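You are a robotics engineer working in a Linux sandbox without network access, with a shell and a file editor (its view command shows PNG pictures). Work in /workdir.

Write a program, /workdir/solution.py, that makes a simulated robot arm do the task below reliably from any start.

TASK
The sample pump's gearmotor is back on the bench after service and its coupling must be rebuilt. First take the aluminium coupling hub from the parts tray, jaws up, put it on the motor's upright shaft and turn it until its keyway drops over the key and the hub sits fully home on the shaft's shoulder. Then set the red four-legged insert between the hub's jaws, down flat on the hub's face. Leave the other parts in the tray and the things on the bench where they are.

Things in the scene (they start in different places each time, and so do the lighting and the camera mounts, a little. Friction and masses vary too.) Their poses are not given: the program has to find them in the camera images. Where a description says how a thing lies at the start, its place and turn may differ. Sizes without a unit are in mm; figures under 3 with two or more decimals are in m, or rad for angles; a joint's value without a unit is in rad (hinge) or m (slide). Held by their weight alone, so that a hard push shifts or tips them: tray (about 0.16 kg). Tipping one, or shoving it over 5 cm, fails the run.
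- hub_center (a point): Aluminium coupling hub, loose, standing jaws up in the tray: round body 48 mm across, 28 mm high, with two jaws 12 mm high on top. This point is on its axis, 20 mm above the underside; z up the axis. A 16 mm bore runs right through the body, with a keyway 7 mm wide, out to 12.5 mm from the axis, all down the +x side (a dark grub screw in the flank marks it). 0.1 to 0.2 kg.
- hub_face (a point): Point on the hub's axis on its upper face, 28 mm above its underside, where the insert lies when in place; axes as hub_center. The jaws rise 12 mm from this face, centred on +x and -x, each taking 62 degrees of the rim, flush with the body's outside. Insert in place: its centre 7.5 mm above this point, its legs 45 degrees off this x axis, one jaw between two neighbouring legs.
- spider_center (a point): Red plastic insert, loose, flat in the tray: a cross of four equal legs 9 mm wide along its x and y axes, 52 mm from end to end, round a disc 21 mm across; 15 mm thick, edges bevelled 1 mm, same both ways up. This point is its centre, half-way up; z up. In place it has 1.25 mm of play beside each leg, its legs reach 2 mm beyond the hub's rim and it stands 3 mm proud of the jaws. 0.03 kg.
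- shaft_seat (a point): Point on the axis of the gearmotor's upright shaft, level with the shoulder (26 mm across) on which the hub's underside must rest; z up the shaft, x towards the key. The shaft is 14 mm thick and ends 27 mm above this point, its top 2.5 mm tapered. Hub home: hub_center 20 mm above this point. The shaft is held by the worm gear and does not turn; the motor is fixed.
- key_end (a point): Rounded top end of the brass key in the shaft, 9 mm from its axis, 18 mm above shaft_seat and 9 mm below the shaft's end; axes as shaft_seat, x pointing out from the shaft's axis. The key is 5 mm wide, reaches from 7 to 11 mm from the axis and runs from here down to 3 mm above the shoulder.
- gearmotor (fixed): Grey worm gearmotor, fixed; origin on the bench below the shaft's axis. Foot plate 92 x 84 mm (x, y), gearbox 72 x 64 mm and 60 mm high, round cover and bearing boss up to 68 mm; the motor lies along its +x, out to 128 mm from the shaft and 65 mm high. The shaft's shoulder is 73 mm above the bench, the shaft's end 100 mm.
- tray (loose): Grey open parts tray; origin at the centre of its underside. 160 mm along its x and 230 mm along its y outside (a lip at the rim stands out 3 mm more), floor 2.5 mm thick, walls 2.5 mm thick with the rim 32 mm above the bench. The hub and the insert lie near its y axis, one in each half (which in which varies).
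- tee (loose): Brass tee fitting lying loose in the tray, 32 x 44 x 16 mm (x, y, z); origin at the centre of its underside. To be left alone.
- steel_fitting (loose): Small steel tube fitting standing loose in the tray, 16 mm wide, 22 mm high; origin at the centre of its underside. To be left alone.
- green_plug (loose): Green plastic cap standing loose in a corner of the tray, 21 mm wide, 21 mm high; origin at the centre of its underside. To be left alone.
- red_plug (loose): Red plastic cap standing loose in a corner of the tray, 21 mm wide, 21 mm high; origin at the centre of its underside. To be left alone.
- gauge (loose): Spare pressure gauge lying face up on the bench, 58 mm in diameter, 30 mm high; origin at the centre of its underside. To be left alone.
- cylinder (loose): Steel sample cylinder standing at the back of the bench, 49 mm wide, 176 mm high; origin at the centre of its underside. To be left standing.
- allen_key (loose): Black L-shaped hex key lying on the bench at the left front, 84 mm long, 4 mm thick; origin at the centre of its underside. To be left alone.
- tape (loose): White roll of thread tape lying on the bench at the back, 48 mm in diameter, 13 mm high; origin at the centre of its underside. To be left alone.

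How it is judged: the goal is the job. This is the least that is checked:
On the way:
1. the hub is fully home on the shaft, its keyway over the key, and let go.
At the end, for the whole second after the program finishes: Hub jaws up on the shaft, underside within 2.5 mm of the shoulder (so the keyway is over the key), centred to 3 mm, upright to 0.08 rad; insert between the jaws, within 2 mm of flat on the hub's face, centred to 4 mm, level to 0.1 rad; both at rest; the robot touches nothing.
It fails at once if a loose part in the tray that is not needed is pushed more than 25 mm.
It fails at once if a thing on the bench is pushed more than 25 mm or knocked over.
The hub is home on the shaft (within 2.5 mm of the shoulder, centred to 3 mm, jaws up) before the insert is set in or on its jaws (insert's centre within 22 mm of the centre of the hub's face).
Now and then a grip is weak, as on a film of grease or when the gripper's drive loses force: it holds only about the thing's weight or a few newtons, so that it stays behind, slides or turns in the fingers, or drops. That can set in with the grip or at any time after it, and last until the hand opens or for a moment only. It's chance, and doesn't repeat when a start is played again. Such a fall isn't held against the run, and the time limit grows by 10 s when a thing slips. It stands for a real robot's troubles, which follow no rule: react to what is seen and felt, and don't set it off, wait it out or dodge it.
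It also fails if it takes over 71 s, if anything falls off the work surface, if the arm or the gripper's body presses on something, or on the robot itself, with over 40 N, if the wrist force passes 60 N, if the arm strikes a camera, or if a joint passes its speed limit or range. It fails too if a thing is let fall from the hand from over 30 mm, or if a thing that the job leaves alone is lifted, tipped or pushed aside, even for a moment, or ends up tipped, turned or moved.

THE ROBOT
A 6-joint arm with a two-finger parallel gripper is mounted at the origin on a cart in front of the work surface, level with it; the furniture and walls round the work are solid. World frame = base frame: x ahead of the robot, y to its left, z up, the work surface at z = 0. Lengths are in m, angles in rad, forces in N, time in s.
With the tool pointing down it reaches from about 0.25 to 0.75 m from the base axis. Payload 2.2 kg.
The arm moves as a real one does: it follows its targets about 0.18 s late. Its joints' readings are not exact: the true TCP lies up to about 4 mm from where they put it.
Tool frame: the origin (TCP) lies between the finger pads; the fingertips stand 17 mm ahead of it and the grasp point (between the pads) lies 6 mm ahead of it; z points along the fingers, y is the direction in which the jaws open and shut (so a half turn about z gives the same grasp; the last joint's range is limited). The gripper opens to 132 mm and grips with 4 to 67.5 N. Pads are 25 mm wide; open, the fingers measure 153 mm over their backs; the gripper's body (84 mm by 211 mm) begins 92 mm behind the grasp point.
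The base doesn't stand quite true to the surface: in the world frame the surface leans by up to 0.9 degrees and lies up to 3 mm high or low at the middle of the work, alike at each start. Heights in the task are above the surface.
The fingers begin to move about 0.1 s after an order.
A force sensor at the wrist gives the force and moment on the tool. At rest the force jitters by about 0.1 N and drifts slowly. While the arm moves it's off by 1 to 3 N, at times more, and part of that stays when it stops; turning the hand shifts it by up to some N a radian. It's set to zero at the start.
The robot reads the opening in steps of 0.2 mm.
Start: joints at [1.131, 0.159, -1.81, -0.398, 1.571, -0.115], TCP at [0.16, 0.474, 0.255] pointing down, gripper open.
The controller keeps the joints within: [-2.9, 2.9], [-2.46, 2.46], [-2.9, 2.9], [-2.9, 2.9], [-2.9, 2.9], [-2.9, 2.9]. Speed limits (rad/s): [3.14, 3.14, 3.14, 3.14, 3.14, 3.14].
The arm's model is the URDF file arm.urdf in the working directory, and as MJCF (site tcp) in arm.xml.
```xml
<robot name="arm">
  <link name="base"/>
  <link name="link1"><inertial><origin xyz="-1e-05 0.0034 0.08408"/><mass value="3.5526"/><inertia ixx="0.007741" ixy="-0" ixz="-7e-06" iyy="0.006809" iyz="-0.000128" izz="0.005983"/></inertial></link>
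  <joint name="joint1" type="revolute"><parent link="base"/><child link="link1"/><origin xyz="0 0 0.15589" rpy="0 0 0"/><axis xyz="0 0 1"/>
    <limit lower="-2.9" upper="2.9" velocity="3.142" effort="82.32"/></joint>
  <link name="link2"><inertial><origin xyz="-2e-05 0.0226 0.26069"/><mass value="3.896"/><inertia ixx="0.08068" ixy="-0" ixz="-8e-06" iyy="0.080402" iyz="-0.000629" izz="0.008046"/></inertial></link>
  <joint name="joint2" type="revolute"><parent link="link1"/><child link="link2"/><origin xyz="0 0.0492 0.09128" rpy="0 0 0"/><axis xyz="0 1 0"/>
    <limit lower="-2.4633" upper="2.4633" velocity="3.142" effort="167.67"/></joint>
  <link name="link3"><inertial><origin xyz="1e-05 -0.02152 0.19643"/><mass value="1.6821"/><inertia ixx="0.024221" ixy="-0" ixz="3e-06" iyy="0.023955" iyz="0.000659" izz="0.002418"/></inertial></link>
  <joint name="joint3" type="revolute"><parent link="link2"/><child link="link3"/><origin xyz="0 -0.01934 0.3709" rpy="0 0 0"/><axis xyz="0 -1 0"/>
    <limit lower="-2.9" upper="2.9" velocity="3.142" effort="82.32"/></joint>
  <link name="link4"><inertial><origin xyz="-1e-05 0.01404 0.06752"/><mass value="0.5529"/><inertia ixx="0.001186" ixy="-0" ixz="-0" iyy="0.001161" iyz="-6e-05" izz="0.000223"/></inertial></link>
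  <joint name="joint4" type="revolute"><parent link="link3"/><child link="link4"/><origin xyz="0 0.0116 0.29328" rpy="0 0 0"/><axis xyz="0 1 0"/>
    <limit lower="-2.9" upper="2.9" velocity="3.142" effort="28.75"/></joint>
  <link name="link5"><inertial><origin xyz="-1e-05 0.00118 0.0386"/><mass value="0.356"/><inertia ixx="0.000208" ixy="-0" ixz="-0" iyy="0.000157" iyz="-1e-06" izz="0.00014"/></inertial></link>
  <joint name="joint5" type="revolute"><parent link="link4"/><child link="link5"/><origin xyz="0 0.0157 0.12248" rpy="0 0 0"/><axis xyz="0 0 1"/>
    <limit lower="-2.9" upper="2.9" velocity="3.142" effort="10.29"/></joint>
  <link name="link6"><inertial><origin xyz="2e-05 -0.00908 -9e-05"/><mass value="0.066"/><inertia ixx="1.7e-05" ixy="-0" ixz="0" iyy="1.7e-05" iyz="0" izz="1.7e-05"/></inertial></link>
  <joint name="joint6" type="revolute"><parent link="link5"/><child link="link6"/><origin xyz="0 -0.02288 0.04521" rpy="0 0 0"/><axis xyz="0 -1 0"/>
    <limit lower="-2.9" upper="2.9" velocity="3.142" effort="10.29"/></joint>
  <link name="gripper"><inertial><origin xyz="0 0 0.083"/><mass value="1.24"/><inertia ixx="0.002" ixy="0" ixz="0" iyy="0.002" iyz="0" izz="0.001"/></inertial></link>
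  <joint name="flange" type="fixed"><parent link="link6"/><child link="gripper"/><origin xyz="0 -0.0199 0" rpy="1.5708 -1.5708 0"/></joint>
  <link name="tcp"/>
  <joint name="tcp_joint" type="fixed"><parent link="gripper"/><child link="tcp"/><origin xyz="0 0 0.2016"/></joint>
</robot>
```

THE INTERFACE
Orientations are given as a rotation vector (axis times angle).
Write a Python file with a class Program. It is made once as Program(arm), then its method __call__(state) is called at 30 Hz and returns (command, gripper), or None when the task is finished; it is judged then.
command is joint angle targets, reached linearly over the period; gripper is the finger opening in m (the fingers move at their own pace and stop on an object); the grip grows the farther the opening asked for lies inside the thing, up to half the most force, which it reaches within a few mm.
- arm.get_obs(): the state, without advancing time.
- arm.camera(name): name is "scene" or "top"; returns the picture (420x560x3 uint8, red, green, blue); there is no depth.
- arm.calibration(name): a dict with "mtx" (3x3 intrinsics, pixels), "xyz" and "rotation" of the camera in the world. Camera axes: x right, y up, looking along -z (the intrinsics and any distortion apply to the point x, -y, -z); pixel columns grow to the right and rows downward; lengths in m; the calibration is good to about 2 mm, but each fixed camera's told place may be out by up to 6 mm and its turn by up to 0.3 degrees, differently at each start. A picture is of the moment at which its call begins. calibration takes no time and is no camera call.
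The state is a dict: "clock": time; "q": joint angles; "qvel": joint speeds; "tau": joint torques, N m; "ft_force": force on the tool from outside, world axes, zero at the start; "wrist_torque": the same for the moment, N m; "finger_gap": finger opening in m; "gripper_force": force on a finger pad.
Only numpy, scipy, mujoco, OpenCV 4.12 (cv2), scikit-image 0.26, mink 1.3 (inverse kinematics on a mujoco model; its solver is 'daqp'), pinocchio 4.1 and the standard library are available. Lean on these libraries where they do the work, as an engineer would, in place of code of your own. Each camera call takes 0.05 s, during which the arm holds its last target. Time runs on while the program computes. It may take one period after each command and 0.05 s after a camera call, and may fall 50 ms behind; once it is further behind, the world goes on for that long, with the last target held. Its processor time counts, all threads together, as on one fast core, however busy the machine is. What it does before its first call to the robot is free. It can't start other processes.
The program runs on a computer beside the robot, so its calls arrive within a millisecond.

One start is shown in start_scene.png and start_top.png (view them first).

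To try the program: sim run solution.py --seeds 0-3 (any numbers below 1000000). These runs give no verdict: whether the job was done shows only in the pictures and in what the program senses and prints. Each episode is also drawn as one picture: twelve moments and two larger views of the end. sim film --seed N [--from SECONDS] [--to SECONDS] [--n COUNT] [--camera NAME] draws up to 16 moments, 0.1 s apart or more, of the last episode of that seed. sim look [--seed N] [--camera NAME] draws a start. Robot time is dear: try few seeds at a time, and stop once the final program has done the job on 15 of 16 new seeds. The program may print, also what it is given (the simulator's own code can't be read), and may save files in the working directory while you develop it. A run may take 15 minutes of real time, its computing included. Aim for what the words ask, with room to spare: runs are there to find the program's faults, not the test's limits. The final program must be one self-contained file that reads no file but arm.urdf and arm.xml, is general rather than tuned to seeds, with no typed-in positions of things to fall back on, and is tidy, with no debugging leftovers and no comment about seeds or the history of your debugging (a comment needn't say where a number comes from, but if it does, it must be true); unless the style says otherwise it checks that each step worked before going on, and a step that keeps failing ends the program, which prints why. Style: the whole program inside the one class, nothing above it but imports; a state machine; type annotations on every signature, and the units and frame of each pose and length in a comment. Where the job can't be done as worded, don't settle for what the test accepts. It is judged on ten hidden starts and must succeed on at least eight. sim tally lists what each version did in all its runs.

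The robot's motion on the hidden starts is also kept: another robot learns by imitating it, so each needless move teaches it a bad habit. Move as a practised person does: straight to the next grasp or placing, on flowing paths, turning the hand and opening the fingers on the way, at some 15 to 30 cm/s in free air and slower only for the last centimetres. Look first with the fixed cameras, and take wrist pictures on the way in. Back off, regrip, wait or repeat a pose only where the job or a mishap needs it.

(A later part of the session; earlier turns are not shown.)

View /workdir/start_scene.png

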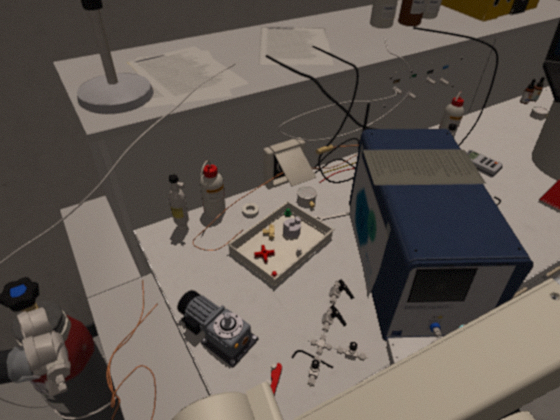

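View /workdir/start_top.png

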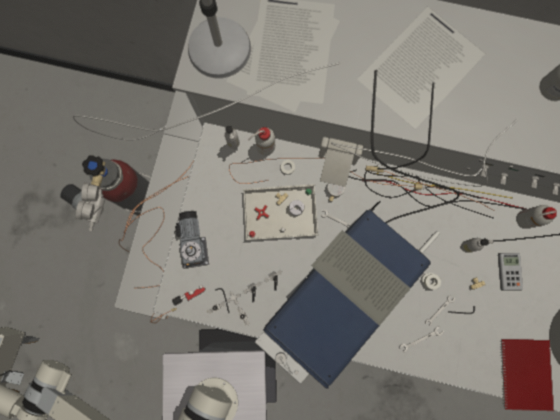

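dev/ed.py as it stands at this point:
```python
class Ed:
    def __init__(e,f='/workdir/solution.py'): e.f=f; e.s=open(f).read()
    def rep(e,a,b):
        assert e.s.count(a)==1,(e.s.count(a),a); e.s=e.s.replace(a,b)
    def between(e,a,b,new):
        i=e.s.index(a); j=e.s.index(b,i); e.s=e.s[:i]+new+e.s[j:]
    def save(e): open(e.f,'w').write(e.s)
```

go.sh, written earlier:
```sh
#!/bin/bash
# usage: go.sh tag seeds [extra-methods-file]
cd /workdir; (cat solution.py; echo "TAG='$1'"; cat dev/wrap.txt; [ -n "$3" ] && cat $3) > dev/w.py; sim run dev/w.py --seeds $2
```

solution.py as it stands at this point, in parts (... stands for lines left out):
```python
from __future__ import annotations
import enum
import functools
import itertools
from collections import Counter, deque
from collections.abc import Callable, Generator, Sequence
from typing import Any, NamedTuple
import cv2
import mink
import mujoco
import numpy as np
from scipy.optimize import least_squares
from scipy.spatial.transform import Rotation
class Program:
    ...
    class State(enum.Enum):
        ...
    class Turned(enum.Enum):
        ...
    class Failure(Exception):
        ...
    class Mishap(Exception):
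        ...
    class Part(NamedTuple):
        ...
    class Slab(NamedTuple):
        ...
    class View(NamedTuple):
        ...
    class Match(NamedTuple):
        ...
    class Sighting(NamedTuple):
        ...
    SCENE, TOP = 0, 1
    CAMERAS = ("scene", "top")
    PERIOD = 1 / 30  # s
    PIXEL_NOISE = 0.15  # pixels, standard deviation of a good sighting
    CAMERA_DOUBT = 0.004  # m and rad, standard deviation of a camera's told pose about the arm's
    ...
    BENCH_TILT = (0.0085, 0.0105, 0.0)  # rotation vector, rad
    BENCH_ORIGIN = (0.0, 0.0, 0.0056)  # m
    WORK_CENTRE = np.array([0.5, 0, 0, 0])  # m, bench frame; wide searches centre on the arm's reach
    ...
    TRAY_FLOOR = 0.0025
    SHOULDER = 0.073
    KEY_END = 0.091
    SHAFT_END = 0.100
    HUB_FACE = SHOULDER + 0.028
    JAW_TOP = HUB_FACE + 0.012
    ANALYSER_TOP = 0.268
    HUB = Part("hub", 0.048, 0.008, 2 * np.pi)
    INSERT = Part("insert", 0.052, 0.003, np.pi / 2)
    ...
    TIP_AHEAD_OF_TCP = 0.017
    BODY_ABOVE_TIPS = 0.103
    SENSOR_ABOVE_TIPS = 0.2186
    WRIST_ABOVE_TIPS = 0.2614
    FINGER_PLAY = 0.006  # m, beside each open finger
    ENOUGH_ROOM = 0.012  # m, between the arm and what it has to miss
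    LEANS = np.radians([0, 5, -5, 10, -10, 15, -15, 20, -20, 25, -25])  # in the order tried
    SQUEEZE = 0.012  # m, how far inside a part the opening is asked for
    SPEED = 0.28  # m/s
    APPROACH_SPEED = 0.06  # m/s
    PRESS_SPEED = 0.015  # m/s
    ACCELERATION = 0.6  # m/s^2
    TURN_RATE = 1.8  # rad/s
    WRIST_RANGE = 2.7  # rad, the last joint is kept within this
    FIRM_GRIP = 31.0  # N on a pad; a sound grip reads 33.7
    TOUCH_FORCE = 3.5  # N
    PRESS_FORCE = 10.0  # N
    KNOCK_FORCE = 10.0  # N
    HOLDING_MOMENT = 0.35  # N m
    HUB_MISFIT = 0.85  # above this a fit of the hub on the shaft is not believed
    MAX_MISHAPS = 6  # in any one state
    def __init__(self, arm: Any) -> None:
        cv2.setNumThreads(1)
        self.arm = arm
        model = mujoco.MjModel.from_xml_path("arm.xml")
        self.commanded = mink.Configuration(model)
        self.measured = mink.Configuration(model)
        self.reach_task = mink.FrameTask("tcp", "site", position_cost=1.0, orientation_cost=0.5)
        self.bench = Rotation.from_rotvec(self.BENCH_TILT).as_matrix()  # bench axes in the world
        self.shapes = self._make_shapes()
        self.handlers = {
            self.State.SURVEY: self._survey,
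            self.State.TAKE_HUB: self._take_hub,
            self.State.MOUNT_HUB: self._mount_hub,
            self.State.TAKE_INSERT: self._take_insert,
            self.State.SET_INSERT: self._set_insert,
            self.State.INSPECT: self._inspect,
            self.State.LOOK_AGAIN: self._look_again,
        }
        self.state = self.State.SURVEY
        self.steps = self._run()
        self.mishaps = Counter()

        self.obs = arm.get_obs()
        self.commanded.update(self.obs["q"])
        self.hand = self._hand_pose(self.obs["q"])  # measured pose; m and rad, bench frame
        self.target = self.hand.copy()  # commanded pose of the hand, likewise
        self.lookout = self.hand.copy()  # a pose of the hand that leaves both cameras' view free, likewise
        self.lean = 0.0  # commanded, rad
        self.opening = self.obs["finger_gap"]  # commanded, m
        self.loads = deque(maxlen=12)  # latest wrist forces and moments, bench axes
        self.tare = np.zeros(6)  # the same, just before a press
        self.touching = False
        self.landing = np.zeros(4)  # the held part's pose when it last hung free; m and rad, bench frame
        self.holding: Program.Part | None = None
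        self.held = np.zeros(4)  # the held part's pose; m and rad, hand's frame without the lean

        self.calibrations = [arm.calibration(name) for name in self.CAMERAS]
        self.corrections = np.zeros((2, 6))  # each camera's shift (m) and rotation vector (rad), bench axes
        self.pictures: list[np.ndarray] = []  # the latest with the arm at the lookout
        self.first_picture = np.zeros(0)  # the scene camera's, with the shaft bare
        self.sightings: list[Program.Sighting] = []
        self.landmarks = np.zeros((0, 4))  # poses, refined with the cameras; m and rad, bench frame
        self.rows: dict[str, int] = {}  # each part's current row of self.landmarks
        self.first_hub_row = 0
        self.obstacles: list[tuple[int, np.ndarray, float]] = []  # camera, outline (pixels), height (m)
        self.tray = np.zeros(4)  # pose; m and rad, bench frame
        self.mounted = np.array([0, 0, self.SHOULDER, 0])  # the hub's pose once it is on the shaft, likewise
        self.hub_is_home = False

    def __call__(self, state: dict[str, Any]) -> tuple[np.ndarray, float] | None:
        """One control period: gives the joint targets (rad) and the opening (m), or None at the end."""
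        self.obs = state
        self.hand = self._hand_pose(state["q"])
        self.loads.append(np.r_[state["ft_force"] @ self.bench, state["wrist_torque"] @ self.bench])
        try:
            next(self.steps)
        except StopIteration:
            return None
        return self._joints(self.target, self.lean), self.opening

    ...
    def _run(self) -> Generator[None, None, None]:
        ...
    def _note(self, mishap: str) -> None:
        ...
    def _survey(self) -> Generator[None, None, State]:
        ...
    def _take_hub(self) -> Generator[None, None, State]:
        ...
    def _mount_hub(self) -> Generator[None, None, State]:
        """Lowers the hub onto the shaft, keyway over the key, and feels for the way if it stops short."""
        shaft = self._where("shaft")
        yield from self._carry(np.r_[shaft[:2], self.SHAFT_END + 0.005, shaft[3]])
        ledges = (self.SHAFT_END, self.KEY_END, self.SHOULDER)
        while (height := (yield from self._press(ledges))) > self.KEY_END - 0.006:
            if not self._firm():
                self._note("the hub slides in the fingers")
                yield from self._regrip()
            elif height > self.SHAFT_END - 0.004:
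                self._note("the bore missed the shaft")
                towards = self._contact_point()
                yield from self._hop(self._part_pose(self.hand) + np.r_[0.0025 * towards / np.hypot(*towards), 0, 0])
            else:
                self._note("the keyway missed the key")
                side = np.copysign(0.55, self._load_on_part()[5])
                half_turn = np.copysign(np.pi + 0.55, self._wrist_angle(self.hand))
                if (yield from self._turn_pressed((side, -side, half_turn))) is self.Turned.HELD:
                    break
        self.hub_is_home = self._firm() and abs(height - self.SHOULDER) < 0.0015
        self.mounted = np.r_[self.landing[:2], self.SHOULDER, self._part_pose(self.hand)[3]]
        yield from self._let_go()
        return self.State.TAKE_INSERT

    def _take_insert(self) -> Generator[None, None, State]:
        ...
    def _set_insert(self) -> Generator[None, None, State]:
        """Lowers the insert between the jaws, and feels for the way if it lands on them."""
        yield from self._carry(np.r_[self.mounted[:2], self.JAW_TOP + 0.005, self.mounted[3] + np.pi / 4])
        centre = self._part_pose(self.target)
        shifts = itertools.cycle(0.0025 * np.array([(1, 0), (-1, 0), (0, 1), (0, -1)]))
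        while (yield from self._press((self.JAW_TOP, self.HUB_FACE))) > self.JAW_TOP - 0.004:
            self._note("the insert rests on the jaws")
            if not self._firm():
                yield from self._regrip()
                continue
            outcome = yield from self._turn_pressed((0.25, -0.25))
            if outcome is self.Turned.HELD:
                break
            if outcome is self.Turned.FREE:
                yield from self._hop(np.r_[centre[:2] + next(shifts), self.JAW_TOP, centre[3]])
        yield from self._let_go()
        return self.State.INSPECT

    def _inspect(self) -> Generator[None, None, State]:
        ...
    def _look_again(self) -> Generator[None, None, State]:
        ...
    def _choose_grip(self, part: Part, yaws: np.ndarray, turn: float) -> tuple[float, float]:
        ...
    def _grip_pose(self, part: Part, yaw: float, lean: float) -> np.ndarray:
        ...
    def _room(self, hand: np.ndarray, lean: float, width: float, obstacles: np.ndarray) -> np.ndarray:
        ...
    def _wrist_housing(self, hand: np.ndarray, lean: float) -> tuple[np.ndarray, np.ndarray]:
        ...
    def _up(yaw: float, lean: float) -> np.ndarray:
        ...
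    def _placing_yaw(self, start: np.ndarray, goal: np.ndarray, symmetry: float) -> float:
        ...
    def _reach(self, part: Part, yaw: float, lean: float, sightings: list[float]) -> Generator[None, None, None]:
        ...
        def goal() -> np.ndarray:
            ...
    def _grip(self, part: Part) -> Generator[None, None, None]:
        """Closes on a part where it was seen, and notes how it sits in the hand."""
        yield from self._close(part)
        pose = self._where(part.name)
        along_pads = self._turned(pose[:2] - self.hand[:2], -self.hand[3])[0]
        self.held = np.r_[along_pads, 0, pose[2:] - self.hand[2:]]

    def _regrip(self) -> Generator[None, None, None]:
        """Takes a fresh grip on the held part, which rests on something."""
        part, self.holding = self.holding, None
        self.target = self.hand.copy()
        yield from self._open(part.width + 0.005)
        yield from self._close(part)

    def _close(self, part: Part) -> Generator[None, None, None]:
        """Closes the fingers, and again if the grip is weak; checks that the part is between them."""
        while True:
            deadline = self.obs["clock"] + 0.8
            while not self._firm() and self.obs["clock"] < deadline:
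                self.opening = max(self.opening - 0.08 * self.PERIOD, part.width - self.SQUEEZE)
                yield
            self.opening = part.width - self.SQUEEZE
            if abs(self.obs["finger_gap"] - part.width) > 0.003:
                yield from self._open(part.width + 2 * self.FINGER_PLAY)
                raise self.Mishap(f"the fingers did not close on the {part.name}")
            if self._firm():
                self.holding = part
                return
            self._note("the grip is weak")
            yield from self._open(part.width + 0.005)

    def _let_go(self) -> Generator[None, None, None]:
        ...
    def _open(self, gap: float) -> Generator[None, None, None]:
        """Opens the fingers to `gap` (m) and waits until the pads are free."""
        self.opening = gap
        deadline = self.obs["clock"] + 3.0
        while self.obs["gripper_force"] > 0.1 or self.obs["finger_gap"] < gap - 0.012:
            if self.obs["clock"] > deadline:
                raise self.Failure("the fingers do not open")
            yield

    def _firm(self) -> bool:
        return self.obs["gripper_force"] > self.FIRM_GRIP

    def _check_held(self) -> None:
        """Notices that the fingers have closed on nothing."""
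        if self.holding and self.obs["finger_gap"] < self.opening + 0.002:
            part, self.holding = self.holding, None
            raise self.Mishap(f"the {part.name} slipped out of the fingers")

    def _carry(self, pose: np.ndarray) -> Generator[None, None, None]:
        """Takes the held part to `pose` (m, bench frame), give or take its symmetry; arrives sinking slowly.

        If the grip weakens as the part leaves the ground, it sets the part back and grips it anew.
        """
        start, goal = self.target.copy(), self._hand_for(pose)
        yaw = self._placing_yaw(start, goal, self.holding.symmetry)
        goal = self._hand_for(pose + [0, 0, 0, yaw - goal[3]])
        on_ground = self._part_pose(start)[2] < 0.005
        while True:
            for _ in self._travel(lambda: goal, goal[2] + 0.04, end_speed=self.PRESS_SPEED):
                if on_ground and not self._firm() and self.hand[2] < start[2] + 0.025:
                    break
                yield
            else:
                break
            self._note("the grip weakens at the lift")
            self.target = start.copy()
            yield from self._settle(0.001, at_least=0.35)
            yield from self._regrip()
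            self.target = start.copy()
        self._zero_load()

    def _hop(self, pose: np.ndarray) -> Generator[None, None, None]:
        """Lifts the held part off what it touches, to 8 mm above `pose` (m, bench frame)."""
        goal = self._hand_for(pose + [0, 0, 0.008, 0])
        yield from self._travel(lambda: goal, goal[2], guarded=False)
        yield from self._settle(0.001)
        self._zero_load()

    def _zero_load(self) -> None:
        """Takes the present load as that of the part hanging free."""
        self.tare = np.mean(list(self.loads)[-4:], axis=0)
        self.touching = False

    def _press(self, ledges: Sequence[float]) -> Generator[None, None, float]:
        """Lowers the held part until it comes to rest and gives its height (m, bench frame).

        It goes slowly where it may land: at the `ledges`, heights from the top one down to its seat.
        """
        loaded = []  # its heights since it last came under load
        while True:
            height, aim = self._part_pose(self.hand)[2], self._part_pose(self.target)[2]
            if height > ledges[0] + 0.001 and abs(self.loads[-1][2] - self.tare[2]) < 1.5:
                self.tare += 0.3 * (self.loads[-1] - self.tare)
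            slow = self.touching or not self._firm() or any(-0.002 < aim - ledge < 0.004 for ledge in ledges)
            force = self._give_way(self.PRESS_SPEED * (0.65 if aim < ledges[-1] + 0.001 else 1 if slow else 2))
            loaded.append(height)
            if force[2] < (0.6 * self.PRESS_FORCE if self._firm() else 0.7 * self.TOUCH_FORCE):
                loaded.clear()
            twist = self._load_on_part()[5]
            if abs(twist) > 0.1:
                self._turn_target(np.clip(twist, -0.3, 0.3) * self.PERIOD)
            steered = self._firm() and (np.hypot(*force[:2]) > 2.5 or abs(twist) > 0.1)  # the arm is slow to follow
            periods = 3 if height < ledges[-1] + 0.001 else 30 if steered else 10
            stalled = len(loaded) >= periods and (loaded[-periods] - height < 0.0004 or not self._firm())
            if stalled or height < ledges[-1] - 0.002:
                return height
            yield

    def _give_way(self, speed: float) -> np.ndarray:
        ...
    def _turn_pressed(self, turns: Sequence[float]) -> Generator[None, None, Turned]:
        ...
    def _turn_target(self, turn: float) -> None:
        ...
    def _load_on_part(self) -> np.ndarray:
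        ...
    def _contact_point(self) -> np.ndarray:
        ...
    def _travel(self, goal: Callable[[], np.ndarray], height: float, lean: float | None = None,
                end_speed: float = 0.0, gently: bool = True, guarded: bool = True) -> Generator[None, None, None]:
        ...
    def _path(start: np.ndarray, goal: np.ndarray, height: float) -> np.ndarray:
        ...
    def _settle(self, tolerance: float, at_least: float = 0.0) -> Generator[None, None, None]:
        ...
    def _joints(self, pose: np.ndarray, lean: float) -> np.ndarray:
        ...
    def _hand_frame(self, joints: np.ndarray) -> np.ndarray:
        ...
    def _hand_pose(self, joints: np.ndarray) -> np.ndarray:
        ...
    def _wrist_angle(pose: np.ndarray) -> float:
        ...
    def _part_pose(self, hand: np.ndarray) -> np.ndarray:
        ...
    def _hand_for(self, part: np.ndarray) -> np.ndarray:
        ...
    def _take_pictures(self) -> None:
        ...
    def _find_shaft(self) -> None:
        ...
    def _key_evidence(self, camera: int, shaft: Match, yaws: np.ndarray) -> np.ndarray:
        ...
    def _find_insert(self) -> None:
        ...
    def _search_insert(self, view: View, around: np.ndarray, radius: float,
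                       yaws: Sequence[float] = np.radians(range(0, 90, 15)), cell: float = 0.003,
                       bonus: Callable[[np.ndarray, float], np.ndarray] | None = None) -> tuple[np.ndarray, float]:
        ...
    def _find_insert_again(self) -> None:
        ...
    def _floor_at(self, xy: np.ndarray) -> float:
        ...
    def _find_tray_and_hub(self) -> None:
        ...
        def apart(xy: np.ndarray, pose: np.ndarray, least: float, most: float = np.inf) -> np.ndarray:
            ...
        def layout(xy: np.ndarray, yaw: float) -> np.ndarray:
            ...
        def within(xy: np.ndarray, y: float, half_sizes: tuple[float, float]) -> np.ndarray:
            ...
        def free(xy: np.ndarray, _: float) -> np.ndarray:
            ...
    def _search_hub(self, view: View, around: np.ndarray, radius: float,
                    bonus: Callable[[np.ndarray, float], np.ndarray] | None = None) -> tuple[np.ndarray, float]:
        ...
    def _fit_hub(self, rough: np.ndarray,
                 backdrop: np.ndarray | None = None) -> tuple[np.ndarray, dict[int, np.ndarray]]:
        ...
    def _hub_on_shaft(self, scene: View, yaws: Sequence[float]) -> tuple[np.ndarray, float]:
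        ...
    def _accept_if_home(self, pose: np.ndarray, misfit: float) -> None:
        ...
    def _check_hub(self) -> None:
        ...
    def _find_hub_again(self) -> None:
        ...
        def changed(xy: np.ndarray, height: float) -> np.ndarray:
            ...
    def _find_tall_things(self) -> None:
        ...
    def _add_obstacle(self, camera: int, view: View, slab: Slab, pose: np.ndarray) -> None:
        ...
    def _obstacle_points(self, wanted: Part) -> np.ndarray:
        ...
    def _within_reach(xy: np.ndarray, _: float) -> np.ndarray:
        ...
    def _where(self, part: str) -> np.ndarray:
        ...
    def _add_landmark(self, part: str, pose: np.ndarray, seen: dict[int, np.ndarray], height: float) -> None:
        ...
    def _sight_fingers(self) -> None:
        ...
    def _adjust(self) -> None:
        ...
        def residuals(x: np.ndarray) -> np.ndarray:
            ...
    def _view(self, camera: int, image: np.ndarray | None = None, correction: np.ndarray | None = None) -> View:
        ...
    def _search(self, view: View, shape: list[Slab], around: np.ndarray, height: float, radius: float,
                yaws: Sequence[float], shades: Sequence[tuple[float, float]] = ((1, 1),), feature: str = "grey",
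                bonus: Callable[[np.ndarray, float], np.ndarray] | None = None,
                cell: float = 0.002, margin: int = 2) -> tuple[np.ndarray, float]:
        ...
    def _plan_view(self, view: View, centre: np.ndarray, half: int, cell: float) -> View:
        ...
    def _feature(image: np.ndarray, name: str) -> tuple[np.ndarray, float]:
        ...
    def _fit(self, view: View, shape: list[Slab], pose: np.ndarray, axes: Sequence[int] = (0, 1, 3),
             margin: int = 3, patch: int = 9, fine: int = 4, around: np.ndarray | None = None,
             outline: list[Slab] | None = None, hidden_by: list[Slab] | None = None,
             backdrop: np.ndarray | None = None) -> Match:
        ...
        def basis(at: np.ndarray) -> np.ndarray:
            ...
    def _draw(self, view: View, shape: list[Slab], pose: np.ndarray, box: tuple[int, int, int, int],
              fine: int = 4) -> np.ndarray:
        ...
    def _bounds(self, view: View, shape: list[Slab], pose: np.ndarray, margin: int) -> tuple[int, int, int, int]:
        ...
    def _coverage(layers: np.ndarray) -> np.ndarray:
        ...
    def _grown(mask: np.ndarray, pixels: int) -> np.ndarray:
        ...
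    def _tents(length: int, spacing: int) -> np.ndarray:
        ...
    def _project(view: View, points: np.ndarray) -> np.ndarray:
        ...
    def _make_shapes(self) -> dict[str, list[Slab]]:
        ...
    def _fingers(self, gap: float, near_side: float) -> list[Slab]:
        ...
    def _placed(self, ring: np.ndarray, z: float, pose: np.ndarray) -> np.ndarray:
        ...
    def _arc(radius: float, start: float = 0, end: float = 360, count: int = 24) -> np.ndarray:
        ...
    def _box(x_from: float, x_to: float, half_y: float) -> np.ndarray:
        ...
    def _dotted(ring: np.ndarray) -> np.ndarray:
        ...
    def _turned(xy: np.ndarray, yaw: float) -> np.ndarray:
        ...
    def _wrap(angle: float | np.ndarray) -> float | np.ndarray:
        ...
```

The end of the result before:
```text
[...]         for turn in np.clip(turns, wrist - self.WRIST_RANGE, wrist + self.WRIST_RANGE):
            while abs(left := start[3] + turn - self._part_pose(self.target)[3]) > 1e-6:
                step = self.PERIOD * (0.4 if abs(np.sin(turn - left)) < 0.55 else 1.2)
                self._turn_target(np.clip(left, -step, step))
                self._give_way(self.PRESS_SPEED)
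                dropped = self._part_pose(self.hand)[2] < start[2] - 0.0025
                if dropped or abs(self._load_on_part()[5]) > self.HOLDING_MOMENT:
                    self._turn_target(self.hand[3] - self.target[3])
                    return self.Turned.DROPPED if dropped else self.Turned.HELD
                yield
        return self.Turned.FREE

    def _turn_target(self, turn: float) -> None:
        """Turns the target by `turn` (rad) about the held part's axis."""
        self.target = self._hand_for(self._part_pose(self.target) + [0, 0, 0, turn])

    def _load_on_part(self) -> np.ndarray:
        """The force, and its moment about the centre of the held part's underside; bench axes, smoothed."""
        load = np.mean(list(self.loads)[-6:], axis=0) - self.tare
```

```bash
cd /workdir && python - <<'EOF'
import pickle,glob,numpy as np
np.set_printoptions(precision=1,suppress=True,linewidth=220)
for f in sorted(glob.glob('data/run_*')):
    R=pickle.load(open(f,'rb')); rec=R['rec']; t=np.array([l['clock'] for l in rec]); F=np.array([l['gripper_force'] for l in rec]); op=np.array([l['open'] for l in rec]); z=np.array([l['hand'][2] for l in rec])
    for i in np.flatnonzero((F[:-1]>31)&(F[1:]<31)):
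        if op[i+1]<0.041 and op[i-4:i+1].max()<0.041:
            print(f[-15:],rec[i]['state'][:9],'t=%.1f'%t[i],'z',z[i:i+20:2]*1e3,'F',F[i+1:i+30:3])
EOF
```

```text
n_a_0.09388.pkl MOUNT_HUB t=5.9 z [ 76.6  94.3 111.3 125.8 136.6 144.7 149.9 151.6 151.9 151.8] F [30.6 24.6 24.5 24.5 24.5 24.5 24.5 24.5 24.5 24.5]
n_c_0.07380.pkl SET_INSER t=13.4 z [ 10.2  10.6  14.3  21.8  32.4  45.5  60.7  77.7  95.6 113.4] F [10.6  3.5  3.4  3.4  3.4  3.4  3.4  3.4  3.4  3.4]
n_c_0.10315.pkl SET_INSER t=12.6 z [ 8.   8.4 12.1 19.5 29.8 33.1 33.  31.8 33.3 38.7] F [18.9  2.5  0.   0.   0.   0.   0.   0.   0.   0. ]
n_c_0.10315.pkl SET_INSER t=21.5 z [ 8.   8.4 12.1 19.6 29.9 33.2 33.1 31.9 33.3 38.7] F [14.1  2.6  0.   0.   0.   0.   0.   0.   0.   0. ]
n_d_0.09143.pkl MOUNT_HUB t=7.2 z [154.8 154.8 154.6 154.1 153.  151.4 149.8 148.3 146.5 144. ] F [18.2 33.7 33.7 33.7 33.7 33.8 33.8 33.8 33.7 33.8]
n_d_0.09256.pkl SET_INSER t=26.6 z [ 8.   9.7 12.2 12.  11.4 10.1  9.   8.5  8.2  8.2] F [18.9  4.6  4.5  4.5  4.5  4.5  0.   0.  33.8 33.8]
n_d_0.10335.pkl SET_INSER t=12.4 z [ 5.8  7.9 10.8 10.3  9.1  7.5  6.5  6.   6.1  6.1] F [14.1  6.6  6.6  6.6  6.6  0.   0.  32.7 33.8 33.7]
n_f_0.08365.pkl MOUNT_HUB t=17.9 z [10.8 10.9 12.1 12.1 12.1 12.7 13.1 13.2 12.5 11.8] F [23.3 16.5 16.4 16.4 16.4 16.4 16.4 16.4  0.   0. ]
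n_h_0.09379.pkl SET_INSER t=13.5 z [5.8 6.  7.9 7.8 8.  8.6 8.7 7.9 7.2 6.6] F [10.6  0.9  0.8  0.8  0.8  0.8  0.8  0.8  0.   0. ]
n_h_0.09379.pkl SET_INSER t=14.6 z [6.  6.1 7.8 7.8 8.2 8.8 8.6 7.8 7.  6.5] F [18.9  0.9  0.7  0.7  0.7  0.7  0.7  0.   0.  33. ]
n_h_0.09509.pkl SET_INSER t=13.9 z [ 8.   8.1  9.5  9.5  9.6 10.1 10.3 10.4  9.9  9.2] F [14.1  1.3  1.2  1.2  1.2  1.2  1.2  1.2  0.   0. ]
```

```bash
cd /workdir && cat > /tmp/e.py <<'EOF'
import sys; sys.path.insert(0,'dev')
from ed import Ed
e=Ed()
e.between("    def _regrip(","    def _close(",'''    def _regrip(self, pose: np.ndarray) -> Generator[None, None, None]:
        """Takes a fresh grip, with the hand at `pose` (m, bench frame), on the held part, which rests on something."""
        part, self.holding = self.holding, None
        self.target = self.hand.copy()
        yield from self._open(part.width + 0.005)
        self.target = pose.copy()
        yield from self._settle(0.002)
        yield from self._close(part)

''')
e.s=e.s.replace("                yield from self._regrip()\n","                yield from self._regrip(self.hand)\n")
e.between("        deadline = self.obs[\"clock\"] + 3.0","    def _firm(",'''        deadline = self.obs["clock"] + 1.0
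        while (narrow := self.obs["finger_gap"] < gap - 0.012) or self.obs["gripper_force"] > 0.1:
            if self.obs["clock"] > deadline:
                break
            yield
        if narrow:
            raise self.Failure("the fingers do not open")

''')
e.between("        If the grip weakens as the part leaves the ground","    def _hop(",'''        If the grip weakens as the part leaves the ground, it sets the part back and grips it anew.
        If it weakens later, the part may hang lower than it did, so the hand ends higher.
        """
        start, end = self.target.copy(), self._hand_for(pose)
        yaw = self._placing_yaw(start, end, self.holding.symmetry)
        end = self._hand_for(pose + [0, 0, 0, yaw - end[3]])
        on_ground = self._part_pose(start)[2] < 0.005

        def goal() -> np.ndarray:
            return end + [0, 0, 0.012 * self.may_have_slid, 0]

        while True:
            for _ in self._travel(goal, end[2] + 0.04, end_speed=self.PRESS_SPEED):
                if on_ground and self.may_have_slid and self.hand[2] < start[2] + 0.015:
                    break
                yield
            else:
                break
            self._note("the grip weakens at the lift")
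            yield from self._set_back(start)
            yield from self._regrip(start)
        self._zero_load()

    def _set_back(self, start: np.ndarray) -> Generator[None, None, None]:
        """Lowers the rising hand to the pose `start` (m, bench frame), or until the part touches down."""
        self.target = np.r_[start[:2], self.hand[2] + 0.003, start[3]]
        self._zero_load()
        while not self.touching and (self.target[2] > start[2] or self.hand[2] > start[2] + 0.002):
            self._give_way(self.PRESS_SPEED)
            yield

''')
e.rep("""                self.holding = part
                return
""","""                self.holding, self.may_have_slid = part, False
                return
""")
e.rep("""        self.holding: Program.Part | None = None
""","""        self.holding: Program.Part | None = None
        self.may_have_slid = False  # the grip has been weak since the fingers closed
""")
e.rep("""        try:
            next(self.steps)""","""        self.may_have_slid |= not self._firm()
        try:
            next(self.steps)""")
e.rep("slow = self.touching or not self._firm() or any(","slow = self.touching or self.may_have_slid or any(")
e.rep("self.hub_is_home = self._firm() and abs(","self.hub_is_home = not self.may_have_slid and abs(")
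e.save()
EOF
python /tmp/e.py; awk 'length>120{print FILENAME": "FNR": "length}' solution.py; grep -n "_regrip" solution.py; dev/go.sh j 18,13,5
```

```text
248:                yield from self._regrip(self.hand)
284:                yield from self._regrip(self.hand)
424:    def _regrip(self, pose: np.ndarray) -> Generator[None, None, None]:
499:            yield from self._regrip(start)
seed 18: ran (20.15 s, 0.68 s of it while the program computed)
  peaks (forces smoothed over 0.04 s; joint_speed as a share of its limit): {'wrist_N': 14.87, 'joint_speed': 0.51}
  printed:
    data/run_j_0.09379.pkl
      grip hub [-50.   0.] [ 0.59  -0.094  0.002]
      10.1 stall z=73.0 dxy=[-0.3 -2.5] dyaw=0.0 load=[-2.23  1.68  5.45 -0.    0.03  0.  ] e=-0.4
      grip insert [-10.   0.] [ 0.61  -0.218  0.002]
      hub seen z=73 [ 0.7 -0.5] yaw 1.2 misfit 0.32
      17.6 stall z=101.1 dxy=[-0. -0.] dyaw=45.0 load=[-2.29  0.3   6.26 -0.1   0.02 -0.01] e=-0.1
      inspect [0.7 2.1] 0.86
    18.7 s: the hub is home and the insert lies in its jaws
seed 13: ran (20.63 s, 0.7 s of it while the program computed)
  peaks (forces smoothed over 0.04 s; joint_speed as a share of its limit): {'wrist_N': 10.41, 'joint_speed': 0.68}
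  printed:
    data/run_j_0.09143.pkl
      grip hub [80.  5.] [ 0.579 -0.268  0.002]
      10.4 stall z=73.0 dxy=[-0.2 -0.4] dyaw=0.2 load=[-2.09  0.14  5.53 -0.14 -0.01 -0.02] e=0.1
      grip insert [-49.   0.] [ 0.513 -0.156  0.002]
      hub seen z=73 [0.6 0.4] yaw -0.3 misfit 0.39
    13.7 s: SET_INSERT: the grip weakens at the lift
      13.7 sag 30.1
      18.1 stall z=100.8 dxy=[0. 0.] dyaw=45.0 load=[-2.96 -0.73  4.65  0.02  0.03 -0.02] e=-0.1
      inspect [0.7 1.4] 0.92
    19.2 s: the hub is home and the insert lies in its jaws
seed 5: ran (20.79 s, 0.53 s of it while the program computed)
  peaks (forces smoothed over 0.04 s; joint_speed as a share of its limit): {'wrist_N': 14.1, 'joint_speed': 0.48}
  printed:
    data/run_j_0.09388.pkl
      grip hub [ 0. 10.] [ 0.566 -0.268  0.002]
      10.5 stall z=73.3 dxy=[-0.6 -0.2] dyaw=-0.0 load=[-4.89 -0.04  5.87 -0.1  -0.02 -0.04] e=-0.1
      grip insert [-43.   0.] [ 0.546 -0.139  0.002]
      hub seen z=73 [0.9 0.1] yaw -2.4 misfit 0.56
      18.3 stall z=100.9 dxy=[ 0.1 -0.1] dyaw=45.0 load=[-3.62 -1.07  5.68 -0.02  0.05 -0.01] e=-0.1
      inspect [0.7 0.7] 0.89
    19.3 s: the hub is home and the insert lies in its jaws
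seed 5 drawn, picture: /workdir/pics/film_51_5.png
seed 13 drawn, picture: /workdir/pics/film_51_13.png
seed 18 drawn, picture: /workdir/pics/film_51_18.png
3 run
```

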